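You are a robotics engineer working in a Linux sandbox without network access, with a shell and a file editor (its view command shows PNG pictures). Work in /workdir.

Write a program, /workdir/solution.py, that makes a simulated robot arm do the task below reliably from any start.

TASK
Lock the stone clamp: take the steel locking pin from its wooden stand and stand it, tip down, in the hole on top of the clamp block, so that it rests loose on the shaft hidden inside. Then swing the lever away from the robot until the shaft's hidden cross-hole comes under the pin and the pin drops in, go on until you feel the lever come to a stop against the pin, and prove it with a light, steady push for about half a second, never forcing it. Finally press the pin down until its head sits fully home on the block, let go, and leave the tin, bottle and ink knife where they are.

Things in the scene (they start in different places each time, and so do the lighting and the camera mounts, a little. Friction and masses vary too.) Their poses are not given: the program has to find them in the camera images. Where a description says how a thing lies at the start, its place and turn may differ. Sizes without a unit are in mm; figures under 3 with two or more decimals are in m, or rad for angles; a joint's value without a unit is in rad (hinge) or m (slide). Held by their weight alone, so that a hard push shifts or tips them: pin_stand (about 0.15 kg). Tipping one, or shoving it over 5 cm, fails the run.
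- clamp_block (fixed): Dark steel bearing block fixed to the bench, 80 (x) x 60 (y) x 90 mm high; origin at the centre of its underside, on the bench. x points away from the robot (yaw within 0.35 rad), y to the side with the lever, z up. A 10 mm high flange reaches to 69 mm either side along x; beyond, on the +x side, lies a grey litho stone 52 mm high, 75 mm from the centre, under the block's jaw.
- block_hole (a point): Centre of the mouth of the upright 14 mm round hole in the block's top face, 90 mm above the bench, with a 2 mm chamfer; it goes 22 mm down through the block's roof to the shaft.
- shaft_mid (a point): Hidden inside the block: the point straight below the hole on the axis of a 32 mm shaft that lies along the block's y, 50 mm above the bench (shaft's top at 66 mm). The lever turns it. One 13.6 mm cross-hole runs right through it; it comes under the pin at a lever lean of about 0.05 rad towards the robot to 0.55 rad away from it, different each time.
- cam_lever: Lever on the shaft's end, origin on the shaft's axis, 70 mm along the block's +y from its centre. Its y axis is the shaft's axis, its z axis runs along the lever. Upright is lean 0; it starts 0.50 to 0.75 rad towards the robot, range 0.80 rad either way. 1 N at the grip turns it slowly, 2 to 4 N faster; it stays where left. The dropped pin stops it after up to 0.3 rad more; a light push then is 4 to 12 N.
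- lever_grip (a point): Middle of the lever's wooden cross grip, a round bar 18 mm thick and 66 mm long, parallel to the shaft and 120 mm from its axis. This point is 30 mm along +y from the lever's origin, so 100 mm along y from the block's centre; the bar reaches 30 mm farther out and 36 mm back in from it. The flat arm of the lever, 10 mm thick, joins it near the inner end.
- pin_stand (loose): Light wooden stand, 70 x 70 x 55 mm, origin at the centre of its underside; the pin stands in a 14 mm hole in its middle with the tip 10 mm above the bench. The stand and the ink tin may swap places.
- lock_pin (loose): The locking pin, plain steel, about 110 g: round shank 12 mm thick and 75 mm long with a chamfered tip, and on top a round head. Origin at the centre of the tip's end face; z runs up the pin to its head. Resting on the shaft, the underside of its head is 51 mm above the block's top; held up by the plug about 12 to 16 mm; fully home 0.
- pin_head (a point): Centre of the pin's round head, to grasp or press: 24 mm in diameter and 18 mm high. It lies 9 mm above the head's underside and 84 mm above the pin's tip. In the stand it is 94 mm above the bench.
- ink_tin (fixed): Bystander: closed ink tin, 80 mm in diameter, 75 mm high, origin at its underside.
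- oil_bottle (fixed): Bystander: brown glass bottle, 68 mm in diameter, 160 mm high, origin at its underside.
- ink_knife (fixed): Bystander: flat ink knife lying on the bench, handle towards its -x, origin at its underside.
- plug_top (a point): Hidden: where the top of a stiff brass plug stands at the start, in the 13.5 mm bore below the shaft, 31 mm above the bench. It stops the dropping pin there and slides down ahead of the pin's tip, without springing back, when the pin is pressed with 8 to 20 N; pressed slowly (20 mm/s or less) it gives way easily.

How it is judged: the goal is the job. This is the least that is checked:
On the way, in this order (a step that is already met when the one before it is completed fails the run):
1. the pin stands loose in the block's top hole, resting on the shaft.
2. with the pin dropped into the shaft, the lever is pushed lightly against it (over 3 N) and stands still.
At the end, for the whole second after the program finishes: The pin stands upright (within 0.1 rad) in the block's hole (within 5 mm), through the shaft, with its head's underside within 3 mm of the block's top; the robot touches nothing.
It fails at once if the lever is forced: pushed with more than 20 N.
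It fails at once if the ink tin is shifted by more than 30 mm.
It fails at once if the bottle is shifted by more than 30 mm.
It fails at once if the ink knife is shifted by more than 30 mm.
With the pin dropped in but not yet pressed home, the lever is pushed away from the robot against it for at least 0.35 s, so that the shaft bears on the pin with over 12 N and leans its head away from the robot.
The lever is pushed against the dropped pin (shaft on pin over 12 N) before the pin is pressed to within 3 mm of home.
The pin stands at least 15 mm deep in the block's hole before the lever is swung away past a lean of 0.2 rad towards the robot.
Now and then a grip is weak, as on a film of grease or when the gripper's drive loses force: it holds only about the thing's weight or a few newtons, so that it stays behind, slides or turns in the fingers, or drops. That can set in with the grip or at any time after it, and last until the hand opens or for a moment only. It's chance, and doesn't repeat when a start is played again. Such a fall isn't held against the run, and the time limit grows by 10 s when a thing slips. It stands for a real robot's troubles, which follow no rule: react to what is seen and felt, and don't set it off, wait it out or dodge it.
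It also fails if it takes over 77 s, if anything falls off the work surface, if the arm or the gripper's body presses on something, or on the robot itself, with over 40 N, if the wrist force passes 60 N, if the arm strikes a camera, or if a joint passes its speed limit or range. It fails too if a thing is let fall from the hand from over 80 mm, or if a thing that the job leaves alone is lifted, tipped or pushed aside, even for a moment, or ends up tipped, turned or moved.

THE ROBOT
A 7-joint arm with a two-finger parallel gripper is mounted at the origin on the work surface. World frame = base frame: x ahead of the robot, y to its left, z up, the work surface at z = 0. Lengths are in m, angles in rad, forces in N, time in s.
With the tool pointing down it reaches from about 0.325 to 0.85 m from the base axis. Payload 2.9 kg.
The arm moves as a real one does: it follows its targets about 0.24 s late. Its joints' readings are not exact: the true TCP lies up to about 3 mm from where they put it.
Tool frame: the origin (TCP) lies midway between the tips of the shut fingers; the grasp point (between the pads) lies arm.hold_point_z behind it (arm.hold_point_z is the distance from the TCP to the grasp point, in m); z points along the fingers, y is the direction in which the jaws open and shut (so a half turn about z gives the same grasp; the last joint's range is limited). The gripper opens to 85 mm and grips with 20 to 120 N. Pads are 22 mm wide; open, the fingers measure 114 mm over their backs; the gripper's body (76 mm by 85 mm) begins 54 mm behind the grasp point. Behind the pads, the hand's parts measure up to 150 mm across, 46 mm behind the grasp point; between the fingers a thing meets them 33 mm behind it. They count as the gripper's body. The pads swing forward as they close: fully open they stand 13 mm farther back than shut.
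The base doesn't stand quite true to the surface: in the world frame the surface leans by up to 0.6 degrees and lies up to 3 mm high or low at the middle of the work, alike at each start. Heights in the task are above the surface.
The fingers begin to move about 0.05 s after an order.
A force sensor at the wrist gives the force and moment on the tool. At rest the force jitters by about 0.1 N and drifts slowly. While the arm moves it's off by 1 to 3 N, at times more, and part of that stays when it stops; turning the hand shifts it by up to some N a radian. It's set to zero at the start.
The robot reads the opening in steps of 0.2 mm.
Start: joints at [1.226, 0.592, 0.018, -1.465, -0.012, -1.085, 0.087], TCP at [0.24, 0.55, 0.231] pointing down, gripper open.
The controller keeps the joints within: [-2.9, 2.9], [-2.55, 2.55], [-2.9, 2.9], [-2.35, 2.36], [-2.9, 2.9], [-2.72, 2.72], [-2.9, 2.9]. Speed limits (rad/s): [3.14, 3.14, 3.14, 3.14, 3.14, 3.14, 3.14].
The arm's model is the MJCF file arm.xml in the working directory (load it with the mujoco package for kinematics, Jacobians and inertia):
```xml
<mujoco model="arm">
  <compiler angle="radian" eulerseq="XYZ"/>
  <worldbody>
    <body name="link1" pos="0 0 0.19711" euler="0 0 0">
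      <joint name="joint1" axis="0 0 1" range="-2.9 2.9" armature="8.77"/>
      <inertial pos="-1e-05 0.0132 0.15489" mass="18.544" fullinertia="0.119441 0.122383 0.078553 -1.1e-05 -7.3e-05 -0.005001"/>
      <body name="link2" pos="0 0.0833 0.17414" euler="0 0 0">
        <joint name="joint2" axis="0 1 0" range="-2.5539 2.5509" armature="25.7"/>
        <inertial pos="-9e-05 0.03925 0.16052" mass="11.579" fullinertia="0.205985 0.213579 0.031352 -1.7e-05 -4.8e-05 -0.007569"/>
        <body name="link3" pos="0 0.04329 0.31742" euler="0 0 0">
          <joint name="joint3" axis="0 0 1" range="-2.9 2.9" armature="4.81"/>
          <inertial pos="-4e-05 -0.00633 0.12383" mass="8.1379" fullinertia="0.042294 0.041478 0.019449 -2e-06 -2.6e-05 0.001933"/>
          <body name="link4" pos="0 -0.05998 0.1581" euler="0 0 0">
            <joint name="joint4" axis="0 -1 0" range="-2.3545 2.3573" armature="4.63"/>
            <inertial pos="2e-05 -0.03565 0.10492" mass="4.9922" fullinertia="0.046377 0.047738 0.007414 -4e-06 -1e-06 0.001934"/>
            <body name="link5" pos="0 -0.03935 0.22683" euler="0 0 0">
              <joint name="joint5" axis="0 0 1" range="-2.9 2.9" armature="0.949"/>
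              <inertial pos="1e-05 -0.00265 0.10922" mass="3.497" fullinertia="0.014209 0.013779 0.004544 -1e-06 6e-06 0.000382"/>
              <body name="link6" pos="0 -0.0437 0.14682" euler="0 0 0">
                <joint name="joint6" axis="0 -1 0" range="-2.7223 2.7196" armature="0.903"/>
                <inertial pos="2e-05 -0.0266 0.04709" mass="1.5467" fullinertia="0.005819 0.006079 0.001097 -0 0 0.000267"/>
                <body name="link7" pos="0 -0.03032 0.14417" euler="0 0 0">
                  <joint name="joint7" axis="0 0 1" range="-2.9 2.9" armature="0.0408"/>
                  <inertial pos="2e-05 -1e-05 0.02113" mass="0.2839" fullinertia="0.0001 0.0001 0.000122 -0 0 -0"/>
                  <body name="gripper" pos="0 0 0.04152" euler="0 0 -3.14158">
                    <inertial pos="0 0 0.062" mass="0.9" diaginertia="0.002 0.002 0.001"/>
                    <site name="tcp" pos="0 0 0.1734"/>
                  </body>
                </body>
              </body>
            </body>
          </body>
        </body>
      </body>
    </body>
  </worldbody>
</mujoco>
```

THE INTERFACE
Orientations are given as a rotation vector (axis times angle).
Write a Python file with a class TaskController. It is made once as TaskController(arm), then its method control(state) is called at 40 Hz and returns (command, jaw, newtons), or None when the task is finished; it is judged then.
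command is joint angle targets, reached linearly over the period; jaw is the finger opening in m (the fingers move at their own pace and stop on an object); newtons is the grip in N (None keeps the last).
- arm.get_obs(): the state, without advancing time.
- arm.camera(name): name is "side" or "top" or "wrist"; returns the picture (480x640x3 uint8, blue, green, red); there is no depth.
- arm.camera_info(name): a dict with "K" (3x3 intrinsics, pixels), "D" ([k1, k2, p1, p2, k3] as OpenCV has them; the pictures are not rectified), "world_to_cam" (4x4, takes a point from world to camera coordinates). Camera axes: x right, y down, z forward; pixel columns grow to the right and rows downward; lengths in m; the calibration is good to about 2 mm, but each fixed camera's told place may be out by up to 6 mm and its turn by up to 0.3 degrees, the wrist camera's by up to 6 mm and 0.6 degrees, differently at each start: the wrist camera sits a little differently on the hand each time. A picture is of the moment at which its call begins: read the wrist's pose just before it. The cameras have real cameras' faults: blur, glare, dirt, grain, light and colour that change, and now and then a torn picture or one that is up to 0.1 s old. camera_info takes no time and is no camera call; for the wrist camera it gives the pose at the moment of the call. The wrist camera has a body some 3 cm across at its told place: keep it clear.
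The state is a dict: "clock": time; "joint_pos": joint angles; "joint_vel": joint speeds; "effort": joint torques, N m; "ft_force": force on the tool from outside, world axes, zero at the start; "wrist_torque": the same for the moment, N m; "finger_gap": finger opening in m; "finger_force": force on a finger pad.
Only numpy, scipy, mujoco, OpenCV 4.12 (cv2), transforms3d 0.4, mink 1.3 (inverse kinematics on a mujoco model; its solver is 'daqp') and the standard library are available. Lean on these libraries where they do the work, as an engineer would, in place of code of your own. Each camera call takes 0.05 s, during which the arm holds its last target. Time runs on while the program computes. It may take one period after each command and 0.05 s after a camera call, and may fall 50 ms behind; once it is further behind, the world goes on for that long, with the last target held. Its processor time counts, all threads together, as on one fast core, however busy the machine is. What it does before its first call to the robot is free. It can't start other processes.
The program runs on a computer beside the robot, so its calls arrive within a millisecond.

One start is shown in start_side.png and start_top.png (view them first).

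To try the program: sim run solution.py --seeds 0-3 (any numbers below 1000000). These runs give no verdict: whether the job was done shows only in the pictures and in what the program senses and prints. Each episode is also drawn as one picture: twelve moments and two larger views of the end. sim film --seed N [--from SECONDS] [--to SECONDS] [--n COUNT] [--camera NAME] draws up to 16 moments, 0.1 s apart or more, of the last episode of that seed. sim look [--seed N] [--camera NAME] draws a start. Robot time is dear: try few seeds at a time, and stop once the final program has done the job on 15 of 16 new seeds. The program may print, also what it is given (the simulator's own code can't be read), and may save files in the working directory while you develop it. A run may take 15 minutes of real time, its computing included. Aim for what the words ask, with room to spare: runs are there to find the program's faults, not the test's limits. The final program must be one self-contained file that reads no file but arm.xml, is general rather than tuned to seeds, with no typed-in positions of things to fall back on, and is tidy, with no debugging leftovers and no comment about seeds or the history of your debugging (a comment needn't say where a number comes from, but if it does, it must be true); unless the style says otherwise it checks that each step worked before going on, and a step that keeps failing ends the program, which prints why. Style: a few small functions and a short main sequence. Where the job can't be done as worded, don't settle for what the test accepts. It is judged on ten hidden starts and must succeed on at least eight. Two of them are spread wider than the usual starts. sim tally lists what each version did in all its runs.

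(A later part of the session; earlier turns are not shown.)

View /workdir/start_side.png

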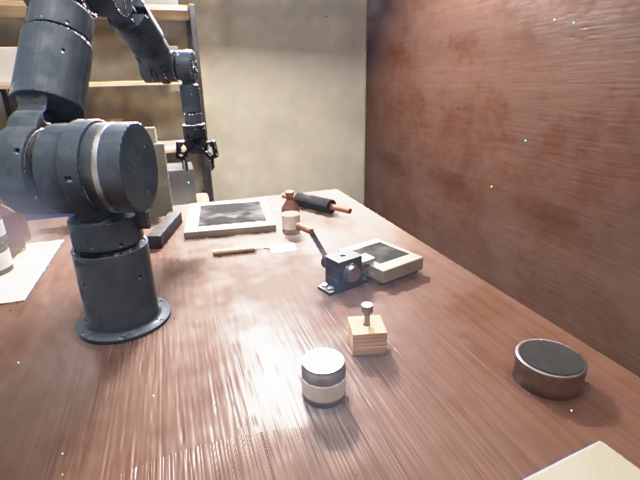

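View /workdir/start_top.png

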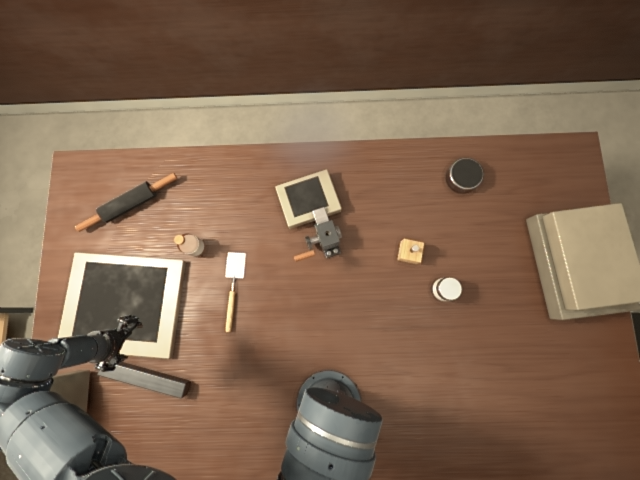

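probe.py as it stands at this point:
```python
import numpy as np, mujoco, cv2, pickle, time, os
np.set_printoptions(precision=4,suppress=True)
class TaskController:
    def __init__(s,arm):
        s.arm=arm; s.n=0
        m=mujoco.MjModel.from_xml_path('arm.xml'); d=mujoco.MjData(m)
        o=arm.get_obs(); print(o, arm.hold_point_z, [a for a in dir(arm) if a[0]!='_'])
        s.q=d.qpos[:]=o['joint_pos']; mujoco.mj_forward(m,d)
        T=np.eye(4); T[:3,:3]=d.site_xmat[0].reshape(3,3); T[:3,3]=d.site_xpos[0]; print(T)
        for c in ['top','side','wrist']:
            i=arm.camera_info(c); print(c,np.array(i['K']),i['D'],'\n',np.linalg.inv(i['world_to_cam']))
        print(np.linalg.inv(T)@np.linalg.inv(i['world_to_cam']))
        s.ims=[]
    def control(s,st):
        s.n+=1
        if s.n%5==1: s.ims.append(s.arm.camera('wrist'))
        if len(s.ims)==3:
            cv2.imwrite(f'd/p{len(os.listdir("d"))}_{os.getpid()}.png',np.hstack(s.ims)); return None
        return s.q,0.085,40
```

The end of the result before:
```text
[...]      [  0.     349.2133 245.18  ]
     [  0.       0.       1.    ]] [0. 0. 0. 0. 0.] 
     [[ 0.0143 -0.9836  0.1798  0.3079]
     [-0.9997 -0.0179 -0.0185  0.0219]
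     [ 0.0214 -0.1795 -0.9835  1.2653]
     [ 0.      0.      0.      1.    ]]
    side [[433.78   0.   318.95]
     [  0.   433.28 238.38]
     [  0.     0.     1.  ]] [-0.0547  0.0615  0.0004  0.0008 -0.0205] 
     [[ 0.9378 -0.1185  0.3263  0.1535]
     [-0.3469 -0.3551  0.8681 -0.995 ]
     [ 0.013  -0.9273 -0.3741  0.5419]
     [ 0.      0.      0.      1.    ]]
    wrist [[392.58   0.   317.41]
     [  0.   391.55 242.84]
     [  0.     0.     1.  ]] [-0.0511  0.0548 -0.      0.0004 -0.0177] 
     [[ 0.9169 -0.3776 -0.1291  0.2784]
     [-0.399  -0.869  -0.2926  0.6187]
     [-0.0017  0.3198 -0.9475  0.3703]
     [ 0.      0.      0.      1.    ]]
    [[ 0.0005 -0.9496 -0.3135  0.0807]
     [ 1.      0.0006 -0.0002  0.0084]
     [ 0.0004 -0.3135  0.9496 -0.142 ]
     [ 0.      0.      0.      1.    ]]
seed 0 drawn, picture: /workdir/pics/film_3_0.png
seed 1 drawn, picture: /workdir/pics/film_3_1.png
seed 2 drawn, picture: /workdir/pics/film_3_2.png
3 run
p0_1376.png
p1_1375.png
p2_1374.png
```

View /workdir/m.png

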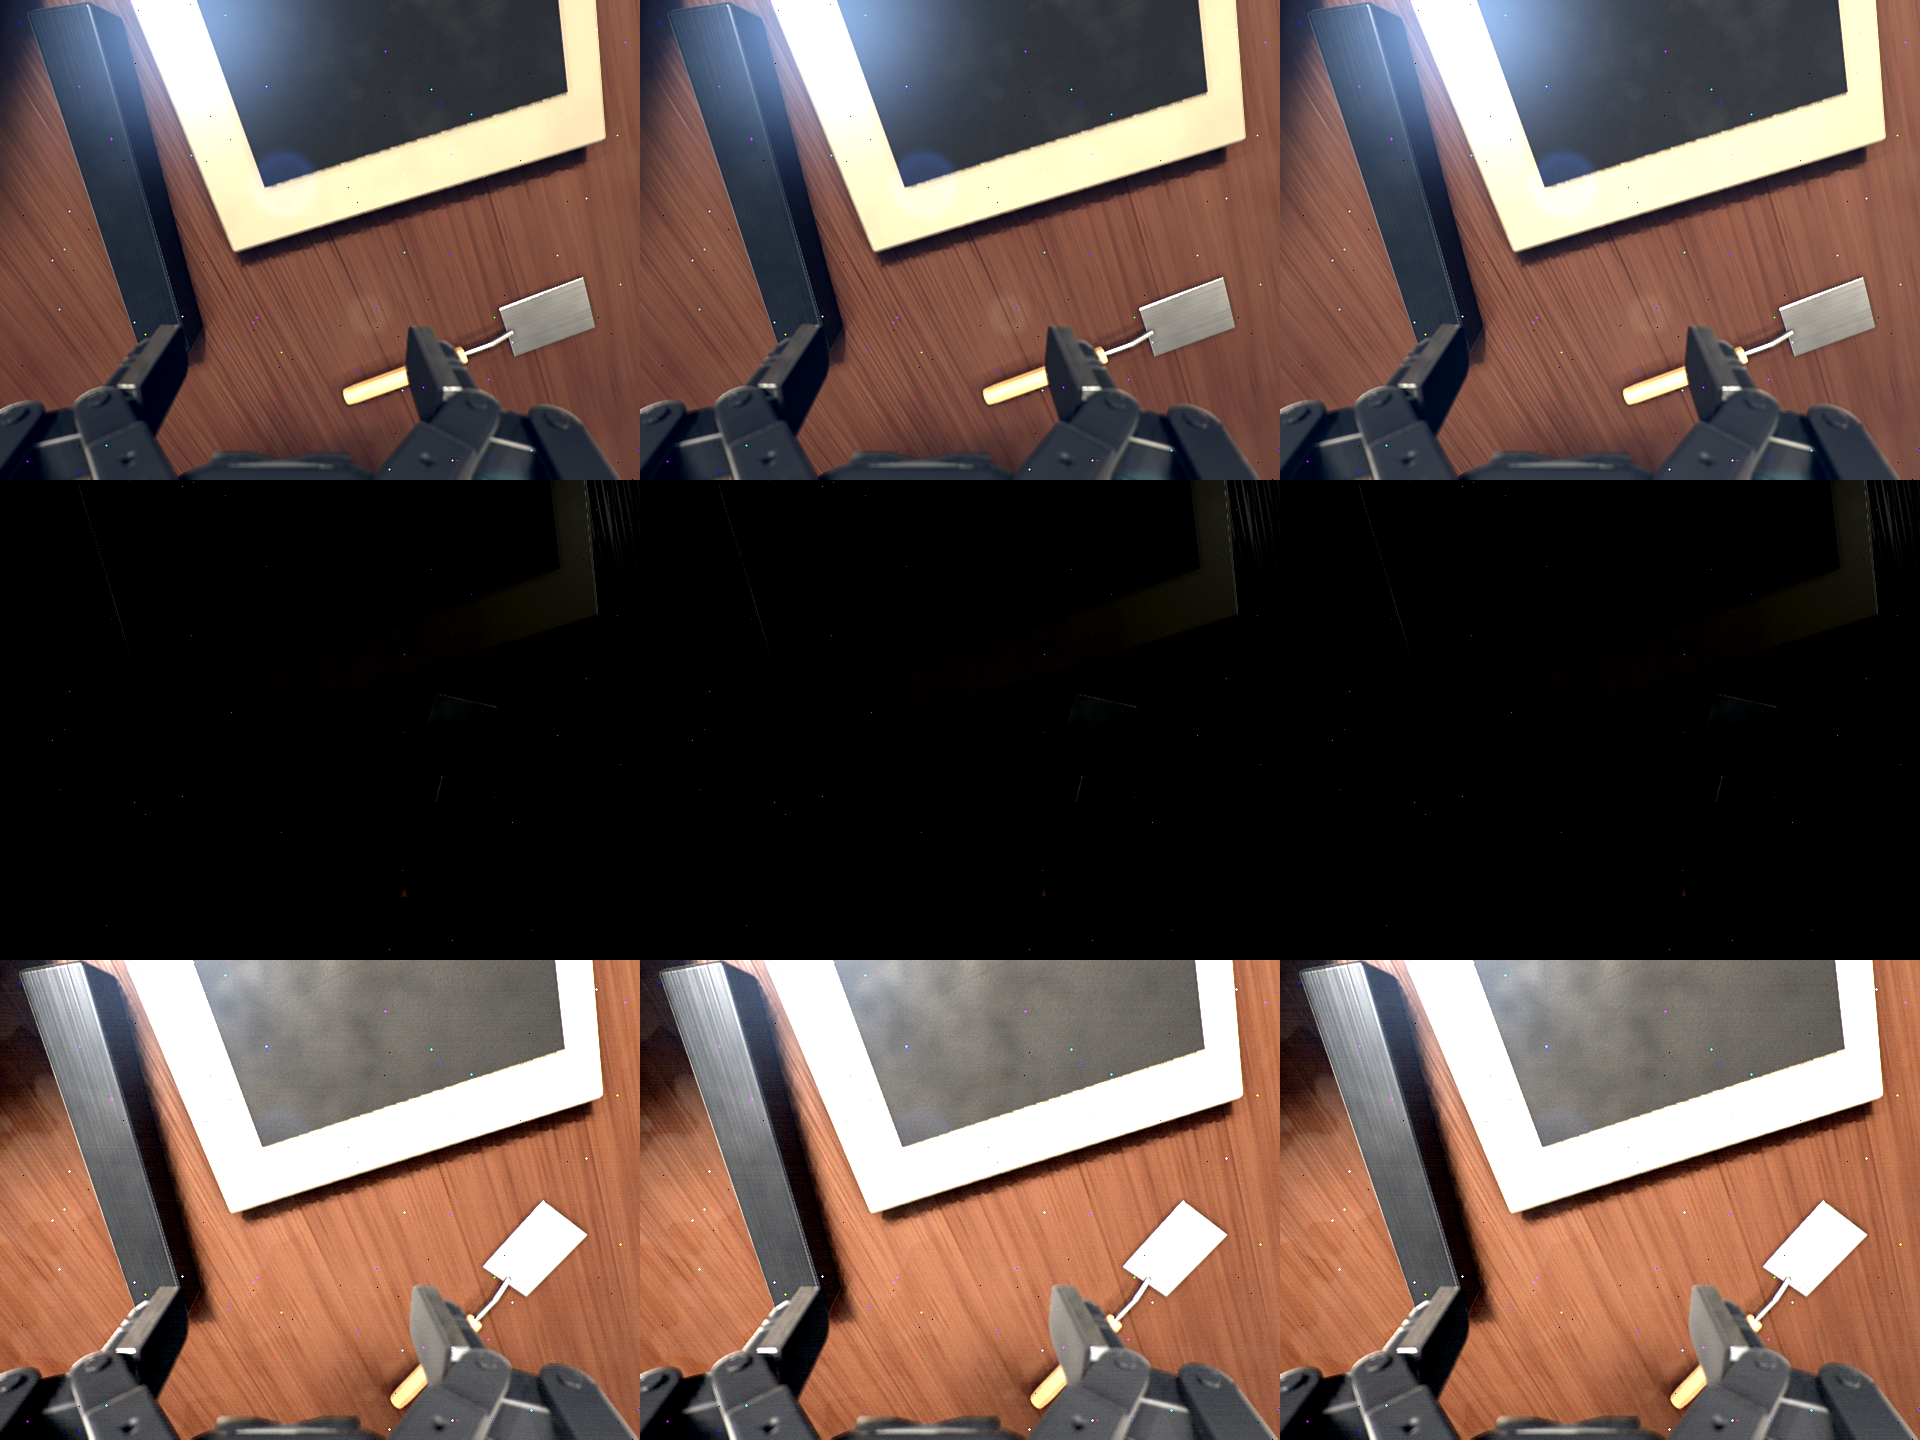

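```bash
cd /workdir; rm pics/*; time (for s in $(seq 3 32); do sim look --seed $s --camera wrist; done > l.txt); python -c "
import cv2,numpy as np
I=[cv2.resize(cv2.imread(l.split()[-1]),(320,240),interpolation=cv2.INTER_AREA) for l in open('l.txt')]
cv2.imwrite('m.png',np.vstack([np.hstack(I[i:i+6]) for i in range(0,30,6)]))"
```

View /workdir/m.png

```text

real	0m54.356s
user	0m0.766s
sys	0m0.198s
```

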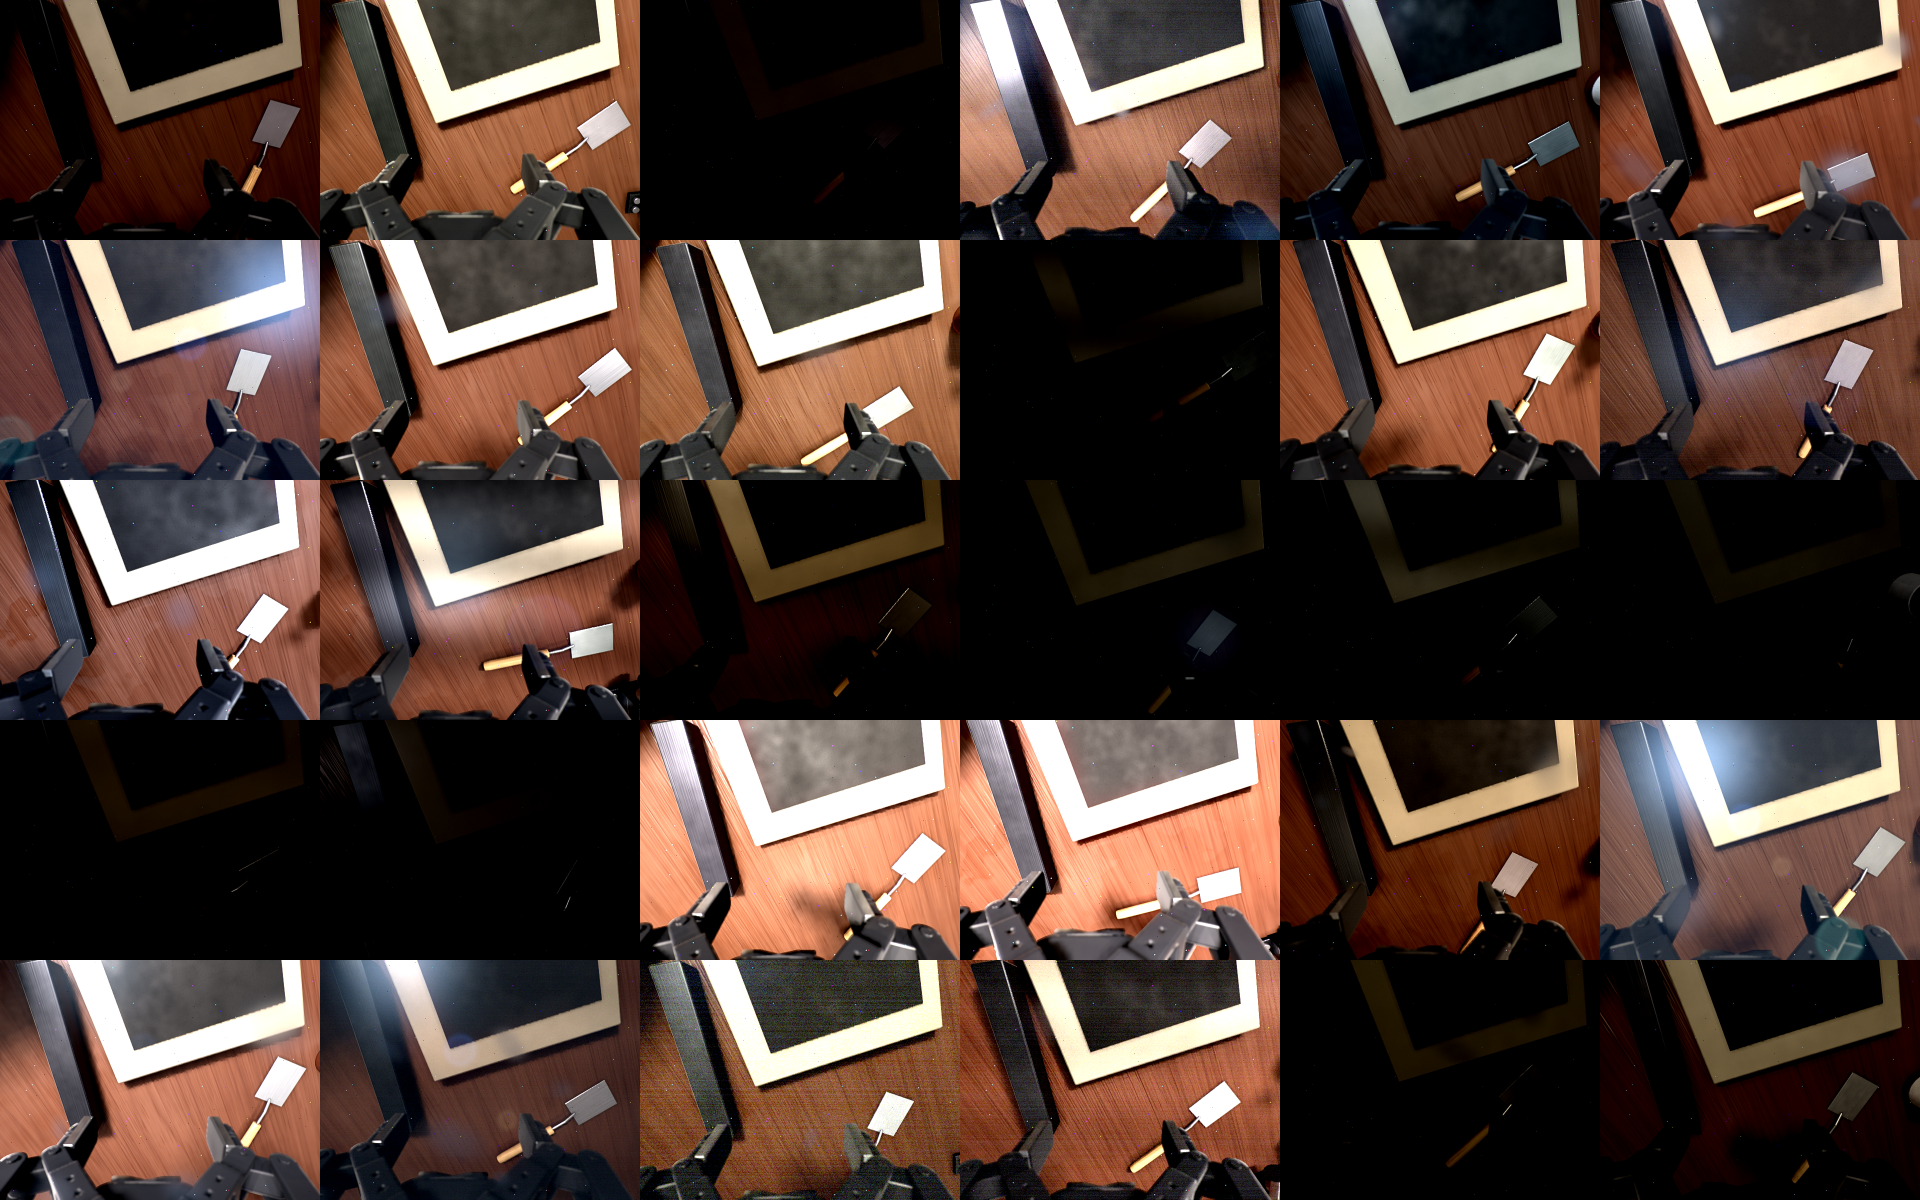

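```bash
cd /workdir; rm d/*; cat > probe.py <<'E'
import numpy as np, mujoco, cv2, pickle, time, os
from scipy.spatial.transform import Rotation as Rot
np.set_printoptions(precision=4,suppress=True)
def down(y): return Rot.from_euler('xz',[np.pi,y]).as_matrix()
class TaskController:
    def __init__(s,arm):
        s.arm=arm
        s.m=mujoco.MjModel.from_xml_path('arm.xml'); s.d=mujoco.MjData(s.m)
        s.q=arm.get_obs()['joint_pos'].copy(); s.g=s.main(); s.shots=[]; s.log=[]
        s.p,R=s.fk(s.q); s.yaw=np.arctan2(R[1,0],R[0,0])
    def fk(s,q):
        s.d.qpos[:]=q; mujoco.mj_kinematics(s.m,s.d); mujoco.mj_comPos(s.m,s.d); return s.d.site_xpos[0].copy(), s.d.site_xmat[0].reshape(3,3).copy()
    def ik(s,p,R):
        J=np.zeros((6,7)); u=[0,1,3,4,5,6]
        for _ in range(4):
            a,b=s.fk(s.q); mujoco.mj_jacSite(s.m,s.d,J[:3],J[3:],0)
            s.q[u]+=np.linalg.solve(J[:,u],np.r_[p-a,Rot.from_matrix(R@b.T).as_rotvec()])
    def move(s,p,yaw,T):
        p0,y0=s.p,s.yaw; n=int(T*40); p=np.array(p)
        for i in range(1,n+1):
            u=i/n; u=u**3*(10-15*u+6*u*u); s.p=p0+(p-p0)*u; s.yaw=y0+(yaw-y0)*u; s.ik(s.p,down(s.yaw)); yield
        for i in range(24): yield
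    def shot(s,c):
        i=s.arm.camera_info(c); q=s.arm.get_obs()['joint_pos']; s.shots.append((c,i,s.arm.camera(c),s.fk(q))); return i
    def main(s):
        i=s.shot('top'); s.shot('side')
        T=np.linalg.inv(i['world_to_cam'])
        seed=0 if abs(T[0,3]-.314)<1e-4 else 1 if abs(T[0,3]-.2965)<1e-4 else 5
        def bp(u,z):
            r=T[:3,:3]@np.linalg.solve(i['K'],[*u,1]); return T[:3,3]+r*(z-T[2,3])/r[2]
        a,b={0:((328,235),(415,248)),1:((262,226),(400,244)),5:((306,245),(405,300))}[seed]
        a=bp(a,.09); b=bp(b,.1); print(a,b)
        yield from s.move([*a[:2],.25],0,2); s.shot('wrist')
        yield from s.move([*a[:2],.18],0,.8); s.shot('wrist')
        yield from s.move([*b[:2],.2],0,1.5); s.shot('wrist')
        yield from s.move([*b[:2],.125],0,.8); s.shot('wrist'); s.shot('side'); s.shot('top')
        pickle.dump((s.shots,s.log),open(f'd/p{seed}.pk','wb'))
    def control(s,st):
        s.log.append(np.r_[st['clock'],s.p,s.fk(st['joint_pos'])[0],st['ft_force'],st['wrist_torque']])
        try: next(s.g)
        except StopIteration: return None
        return s.q.copy(),0.085,40
E
sim run probe.py --seeds 0,1,5;  python -c "
import cv2,numpy as np,glob,pickle
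cv2.imwrite('m.png',np.hstack([np.vstack([x[2] for x in pickle.load(open(f,'rb'))[0][2:6]]) for f in sorted(glob.glob('d/p*'))]))"
```

View /workdir/m.png

```text
seed 0: ran (9.2 s)
  peaks (forces smoothed over 0.04 s; joint_speed as a share of its limit): {'wrist_N': 2.07, 'joint_speed': 0.4}
  printed:
    [ 0.5539 -0.0378  0.09  ] [ 0.5056 -0.3243  0.1   ]
seed 1: ran (9.2 s)
  peaks (forces smoothed over 0.04 s; joint_speed as a share of its limit): {'wrist_N': 1.7, 'joint_speed': 0.32}
  printed:
    [0.5874 0.2028 0.09  ] [ 0.512  -0.2657  0.1   ]
seed 5: ran (9.2 s)
  peaks (forces smoothed over 0.04 s; joint_speed as a share of its limit): {'wrist_N': 1.58, 'joint_speed': 0.34}
  printed:
    [0.5101 0.04   0.09  ] [ 0.3215 -0.2814  0.1   ]
seed 0 drawn, picture: /workdir/pics/film_6_0.png
seed 1 drawn, picture: /workdir/pics/film_6_1.png
seed 5 drawn, picture: /workdir/pics/film_6_5.png
3 run
```

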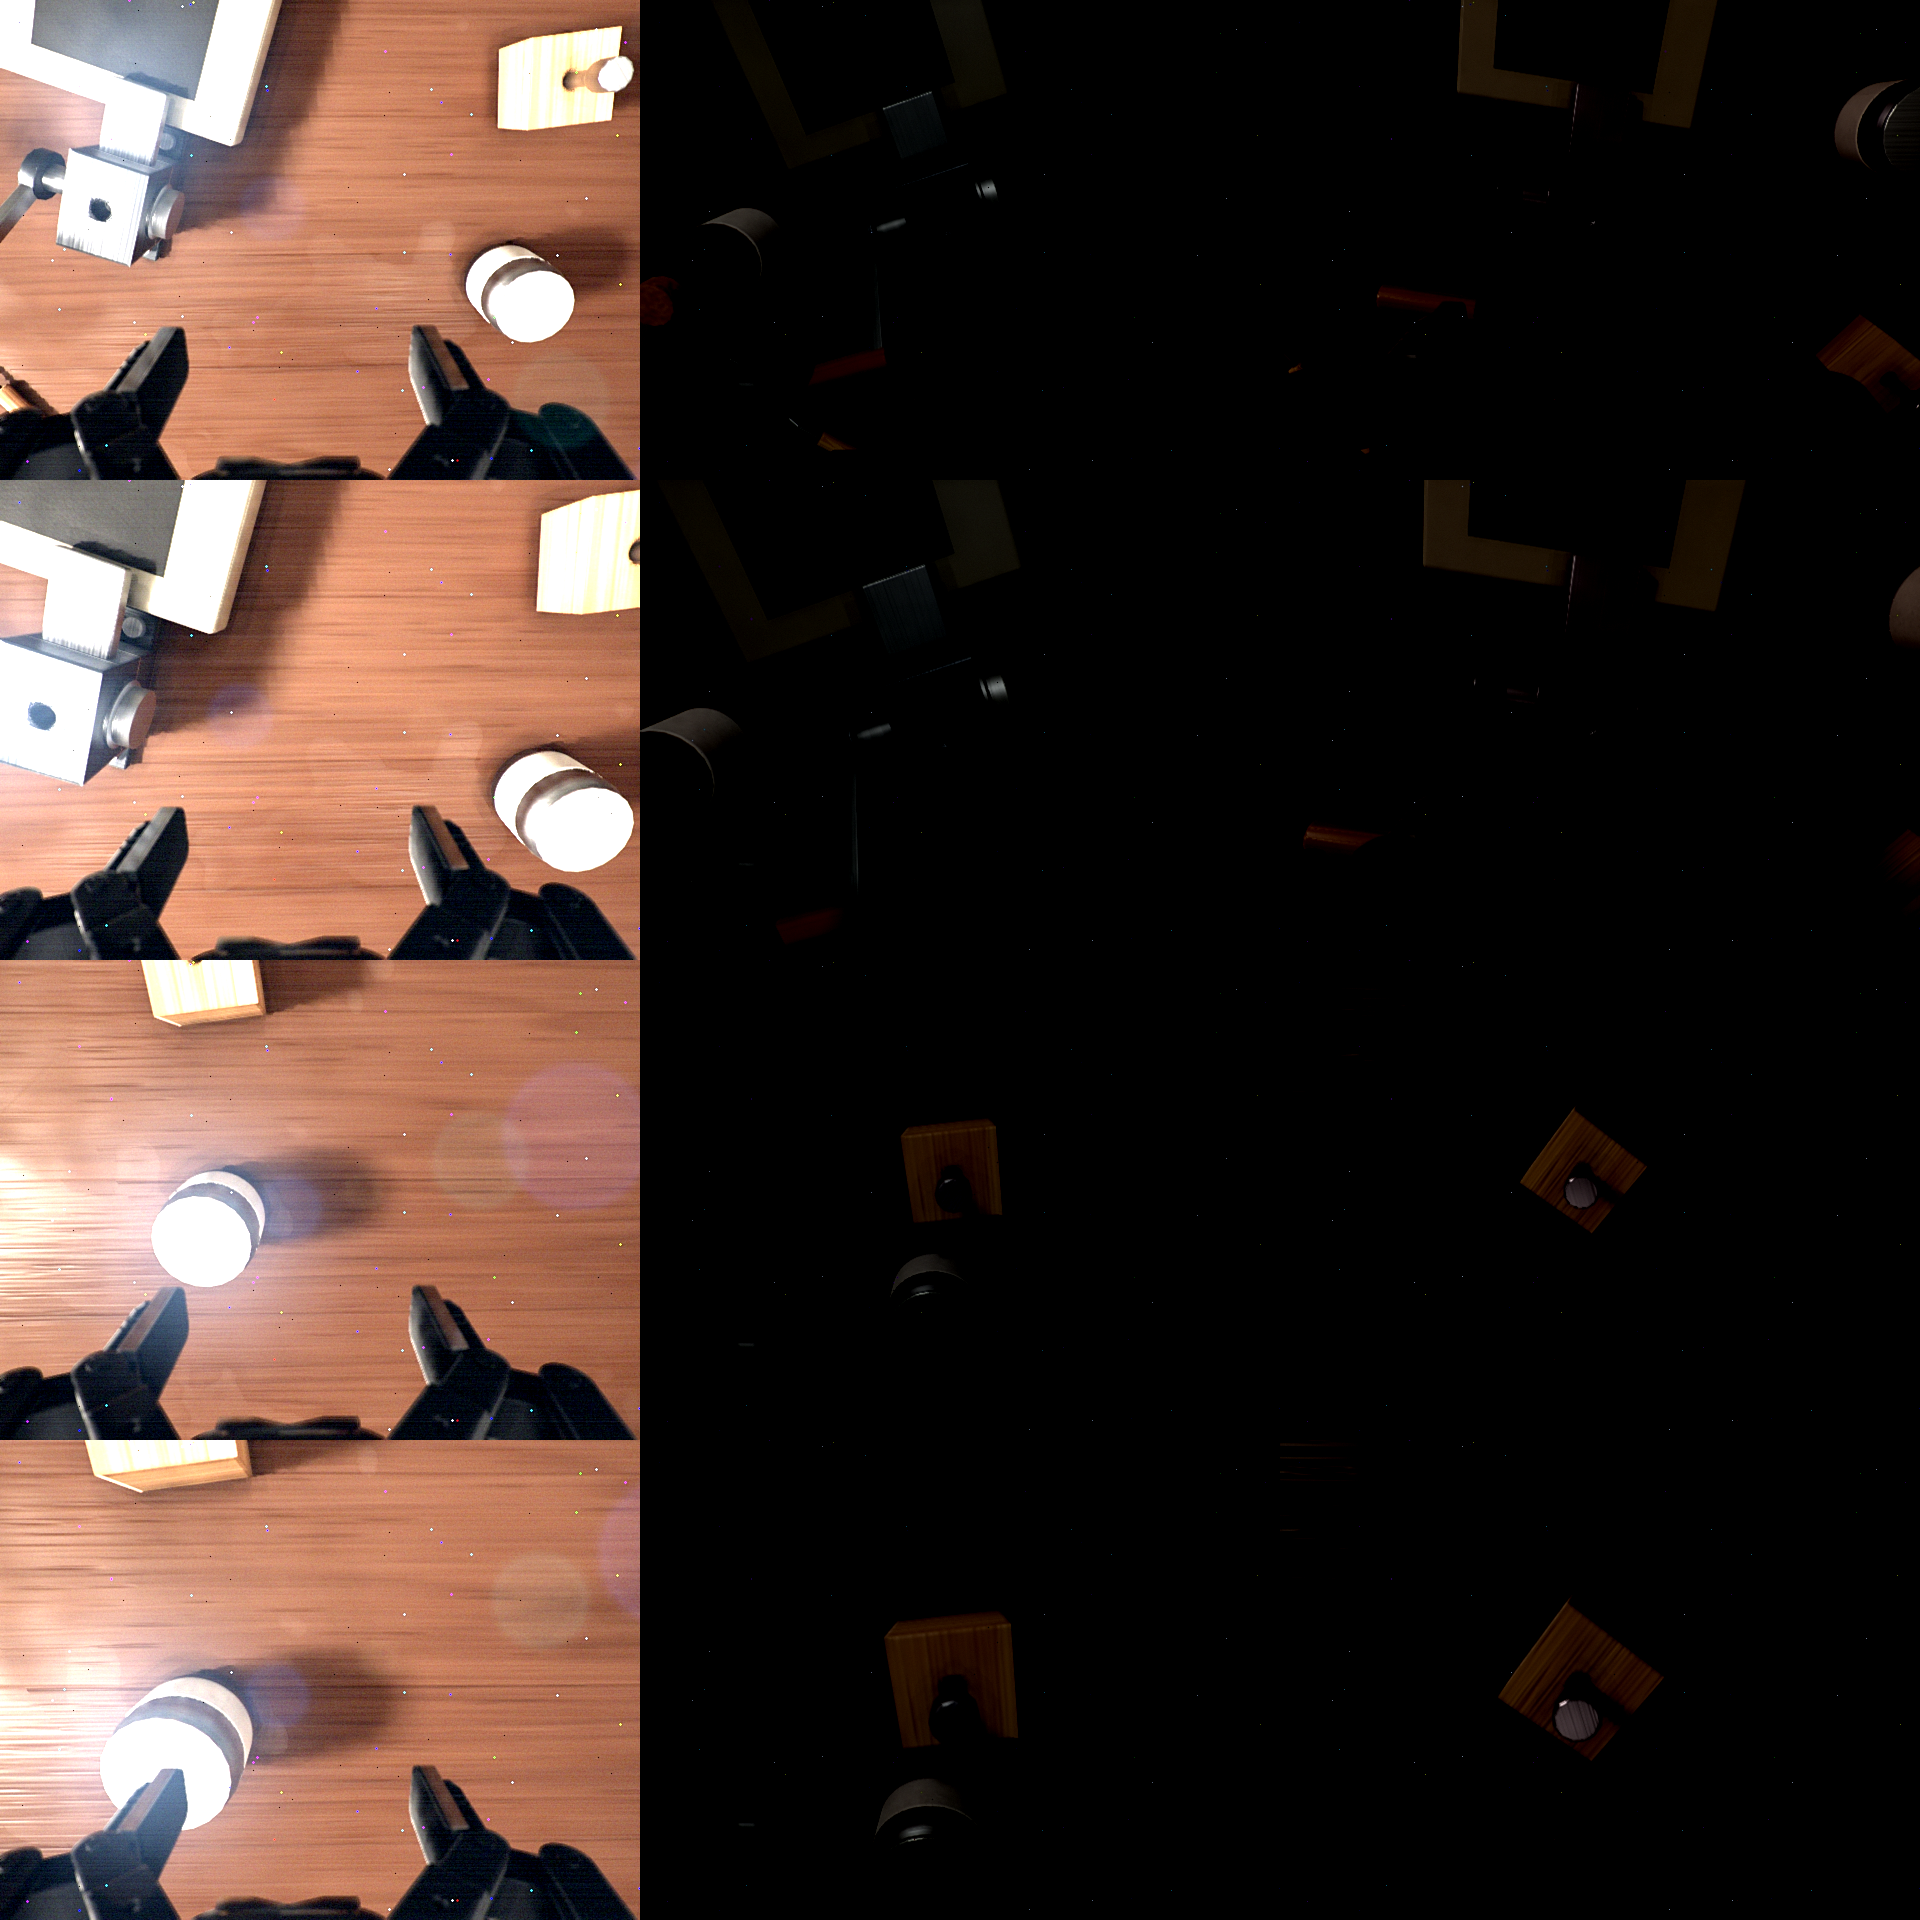

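```bash
cd /workdir; python -c "
import cv2,numpy as np,glob,pickle
np.set_printoptions(precision=4,suppress=True,linewidth=200)
S={s:pickle.load(open(f'd/p{s}.pk','rb')) for s in (0,1,5)}
g=lambda i:np.uint8(np.clip(np.log1p(i.astype(float))*60,0,255))
cv2.imwrite('m.png',np.vstack([np.hstack([g(S[s][0][k][2]) for k in (2,3,5)]) for s in (1,5)]+[np.hstack([S[0][0][6][2],S[1][0][6][2],S[5][0][7][2]])]))
for s in (1,5): print([x[2].mean() for x in S[s][0]])
L=np.array(S[1][1]); print(np.c_[L[:,:4],1000*(L[:,4:7]-L[:,1:4]),L[:,7:]][::6])
"
```

View /workdir/m.png

```text
[np.float64(85.13838541666667), np.float64(170.4378298611111), np.float64(0.7371158854166666), np.float64(0.9851649305555555), np.float64(0.4517458767361111), np.float64(0.8990082465277778), np.float64(165.59496744791667), np.float64(80.05454752604167)]
[np.float64(115.25766927083333), np.float64(157.66986653645833), np.float64(1.2706770833333334), np.float64(1.07654296875), np.float64(0.4714181857638889), np.float64(0.7706911892361111), np.float64(148.26643012152778), np.float64(115.25720052083334)]
[[  0.       0.2379   0.5472   0.2289   0.       0.       0.       0.       0.       0.       0.0037  -0.0084   0.0025]
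 [  0.25     0.2392   0.5459   0.229   -1.2651   1.3012   0.3182   0.3724   0.0161  -0.6334  -0.0151  -0.0032  -0.0012]
 [  0.4      0.2472   0.5381   0.2295  -9.5019   8.4135   0.3664   0.2747   0.1406   0.2235   0.015   -0.0061   0.0074]
 [  0.55     0.2655   0.5201   0.2306 -24.1677  21.7215  -1.2688  -0.1409   1.9171   0.8332   0.0339   0.0446  -0.0019]
 [  0.7      0.2949   0.4911   0.2323 -38.5372  36.9886  -2.4395  -0.2983   0.373   -1.6962   0.0351   0.049    0.0077]
 [  0.85     0.3341   0.4524   0.2347 -52.6487  52.1685  -2.9593  -2.2638  -0.4894  -1.1215   0.0258   0.0381  -0.0015]
 [  1.       0.3801   0.4071   0.2375 -64.3261  64.9911  -3.1498  -1.2993  -0.825    1.6784   0.0236   0.0252   0.0056]
 [  1.15     0.429    0.3589   0.2404 -70.9856  72.8149  -3.0666  -4.5848  -1.9911  -2.7223   0.0076   0.034    0.0048]
 [  1.3      0.4764   0.3121   0.2433 -71.3146  74.8687  -3.4066  -2.9579  -0.2653   3.4739   0.0191  -0.0135   0.0096]
 [  1.45     0.5183   0.2709   0.2458 -66.8096  69.0224  -2.3499   0.0926   0.995   -1.2379  -0.0166   0.0084  -0.003 ]
 [  1.6      0.5512   0.2384   0.2478 -55.3913  58.8566   1.8425  -4.9983   2.6138  -2.5753  -0.046   -0.0029  -0.0178]
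 [  1.75     0.5732   0.2167   0.2491 -41.2079  43.2449   1.7175  -4.6094  -0.13    -1.2253  -0.0506  -0.0032  -0.0282]
 [  1.9      0.5844   0.2057   0.2498 -25.3989  26.2413   2.0794  -3.8919  -0.0678   1.6631  -0.0533  -0.0107  -0.0131]
 [  2.05     0.5873   0.2028   0.25   -11.9163  11.7214   2.6739  -4.7675  -0.5751   0.6125  -0.057   -0.0003  -0.0258]
 [  2.2      0.5874   0.2028   0.25    -3.9416   4.076    0.9457  -4.0419   0.1456  -1.0283  -0.0176   0.0093  -0.0213]
 [  2.35     0.5874   0.2028   0.25    -1.6523   1.8666   0.0319  -4.8711  -0.0818   0.1403  -0.0138   0.0191  -0.0358]
 [  2.5      0.5874   0.2028   0.25    -0.646    1.1452   0.2899  -4.7532   0.0189  -0.032    0.0011   0.028   -0.0277]
 [  2.65     0.5874   0.2028   0.25    -0.3054   0.6642   0.1941  -4.9333   0.004    0.1015  -0.0079   0.0285  -0.0306]
 [  2.85     0.5874   0.2028   0.2489  -0.1348   0.3083   1.1248  -4.8758  -0.1104  -0.0288  -0.0105   0.0301  -0.0258]
 [  3.       0.5874   0.2028   0.2374  -0.1302   0.1741  12.2063  -5.3679  -0.2304   0.0825   0.0072   0.0218  -0.0324]
 [  3.15     0.5874   0.2028   0.215    1.2593   0.5448  30.3657  -4.4603   0.0888   1.8023   0.0159   0.004   -0.0247]
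 [  3.3      0.5874   0.2028   0.1926   1.1992   0.3767  33.5676  -4.9391   0.5297  -0.6157  -0.0133   0.0367  -0.0223]
 [  3.45     0.5874   0.2028   0.1811  -0.1996   0.0095  22.2041  -5.0339  -0.1035   0.5993  -0.0122   0.0201  -0.0337]
 [  3.6      0.5874   0.2028   0.18    -0.7055  -0.0014   7.7619  -4.9222  -0.3599  -1.7442  -0.0018   0.0297  -0.0237]
 [  3.75     0.5874   0.2028   0.18    -0.1984   0.2111   2.5826  -4.2999   0.0715  -0.3397   0.0228   0.0404  -0.0331]
 [  3.9      0.5874   0.2028   0.18     0.4835   0.0508   1.692   -5.1799  -0.1048  -0.1565   0.006    0.0176  -0.031 ]
 [  4.05     0.5874   0.2028   0.18     0.3621  -0.0047   0.9032  -4.9241   0.063    0.0046  -0.0187   0.0191  -0.0261]
 [  4.25     0.5873   0.2026   0.18     0.218    0.1063   0.25    -4.8931  -0.3664  -0.2013  -0.0046   0.0292  -0.0248]
 [  4.4      0.5859   0.1938   0.1804   1.4787   8.8791  -0.3498  -4.9292  -0.043    0.4272  -0.0017   0.0151  -0.0309]
 [  4.55     0.5808   0.1622   0.1817   4.8222  34.6446  -4.6353  -3.0366   0.5545   1.337    0.0664  -0.0046  -0.0257]
 [  4.7      0.5715   0.1045   0.1842   8.9658  69.1594 -10.4912  -3.2246  -0.7781  -2.0845   0.0988   0.0191  -0.0226]
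 [  4.85     0.559    0.0264   0.1875  16.9571 102.5371  -8.3008  -3.5975   1.7505   0.5358   0.0938   0.0104  -0.0276]
 [  5.       0.545   -0.0606   0.1912  22.2291 123.032   -7.7813  -6.0901  -0.7812   1.8191   0.0648   0.015   -0.025 ]
 [  5.15     0.5317  -0.1431   0.1948  24.1067 125.3857  -6.9179  -4.3745  -1.5335   0.8649   0.0073   0.026   -0.0273]
 [  5.3      0.5212  -0.2086   0.1976  22.5611 109.0142  -5.9312  -4.9407  -2.3878   1.3844  -0.0341  -0.0386  -0.0315]
 [  5.45     0.5147  -0.249    0.1993  14.3602  78.3724  -5.9816  -3.6437  -0.8984  -1.6718  -0.0741   0.0252  -0.0262]
 [  5.6      0.5122  -0.2644   0.1999   8.3701  41.3798  -0.0977  -4.645   -0.033   -0.8969  -0.0892   0.0566  -0.0239]
 [  5.75     0.512   -0.2657   0.2      1.7242  13.9255   0.2096  -5.2284   0.929   -0.7908  -0.0825   0.0501  -0.0202]
 [  5.9      0.512   -0.2657   0.2      0.2968   4.0575   0.6111  -5.338   -0.1608  -0.165   -0.0246   0.0267  -0.0269]
 [  6.05     0.512   -0.2657   0.2      0.254    1.4531   0.211   -4.7694  -0.5081   0.3061  -0.0059   0.0219  -0.0317]
 [  6.2      0.512   -0.2657   0.2      0.1778   0.4494   0.1392  -5.0409   0.0409   0.1012   0.0087   0.0265  -0.0328]
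 [  6.4      0.512   -0.2657   0.1998   0.153    0.3277   0.1931  -5.0091   0.0285   0.0183   0.0064   0.0146  -0.0236]
 [  6.55     0.512   -0.2657   0.1922   0.014    0.0586   7.627   -5.0362   0.0493   0.2172  -0.0032   0.0201  -0.0348]
 [  6.7      0.512   -0.2657   0.1712  -0.577    0.1991  25.7416  -6.7839  -1.1864   1.0865   0.0263   0.0995  -0.023 ]
 [  6.85     0.512   -0.2657   0.1456   3.1741  -1.1352  36.8958  -4.6518   0.3387  -0.476   -0.0174   0.0022  -0.018 ]
 [  7.       0.512   -0.2657   0.1287   0.4263   0.4177  29.1465  -5.6201  -0.5847  -0.3981   0.0032   0.0313  -0.033 ]
 [  7.15     0.512   -0.2657   0.125    0.0159   0.9406  12.6959  -5.3664   1.5243  -0.3091  -0.0199   0.0167  -0.0266]
 [  7.3      0.512   -0.2657   0.125   -0.1404   1.1498   3.5204  -5.0733  -1.0634  -0.7344  -0.004    0.0201  -0.0305]
 [  7.45     0.512   -0.2657   0.125    0.6902   0.8327   1.8511  -4.7698  -0.3347   0.4219  -0.0005   0.0097  -0.0184]
 [  7.6      0.512   -0.2657   0.125    0.7025   0.7895   1.0914  -5.0158  -0.0468  -0.0087   0.0071   0.0235  -0.0262]
 [  7.75     0.512   -0.2657   0.125    0.3706   0.2942   0.4826  -5.0319  -0.6588   0.4289  -0.0213   0.0148  -0.026 ]]
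```

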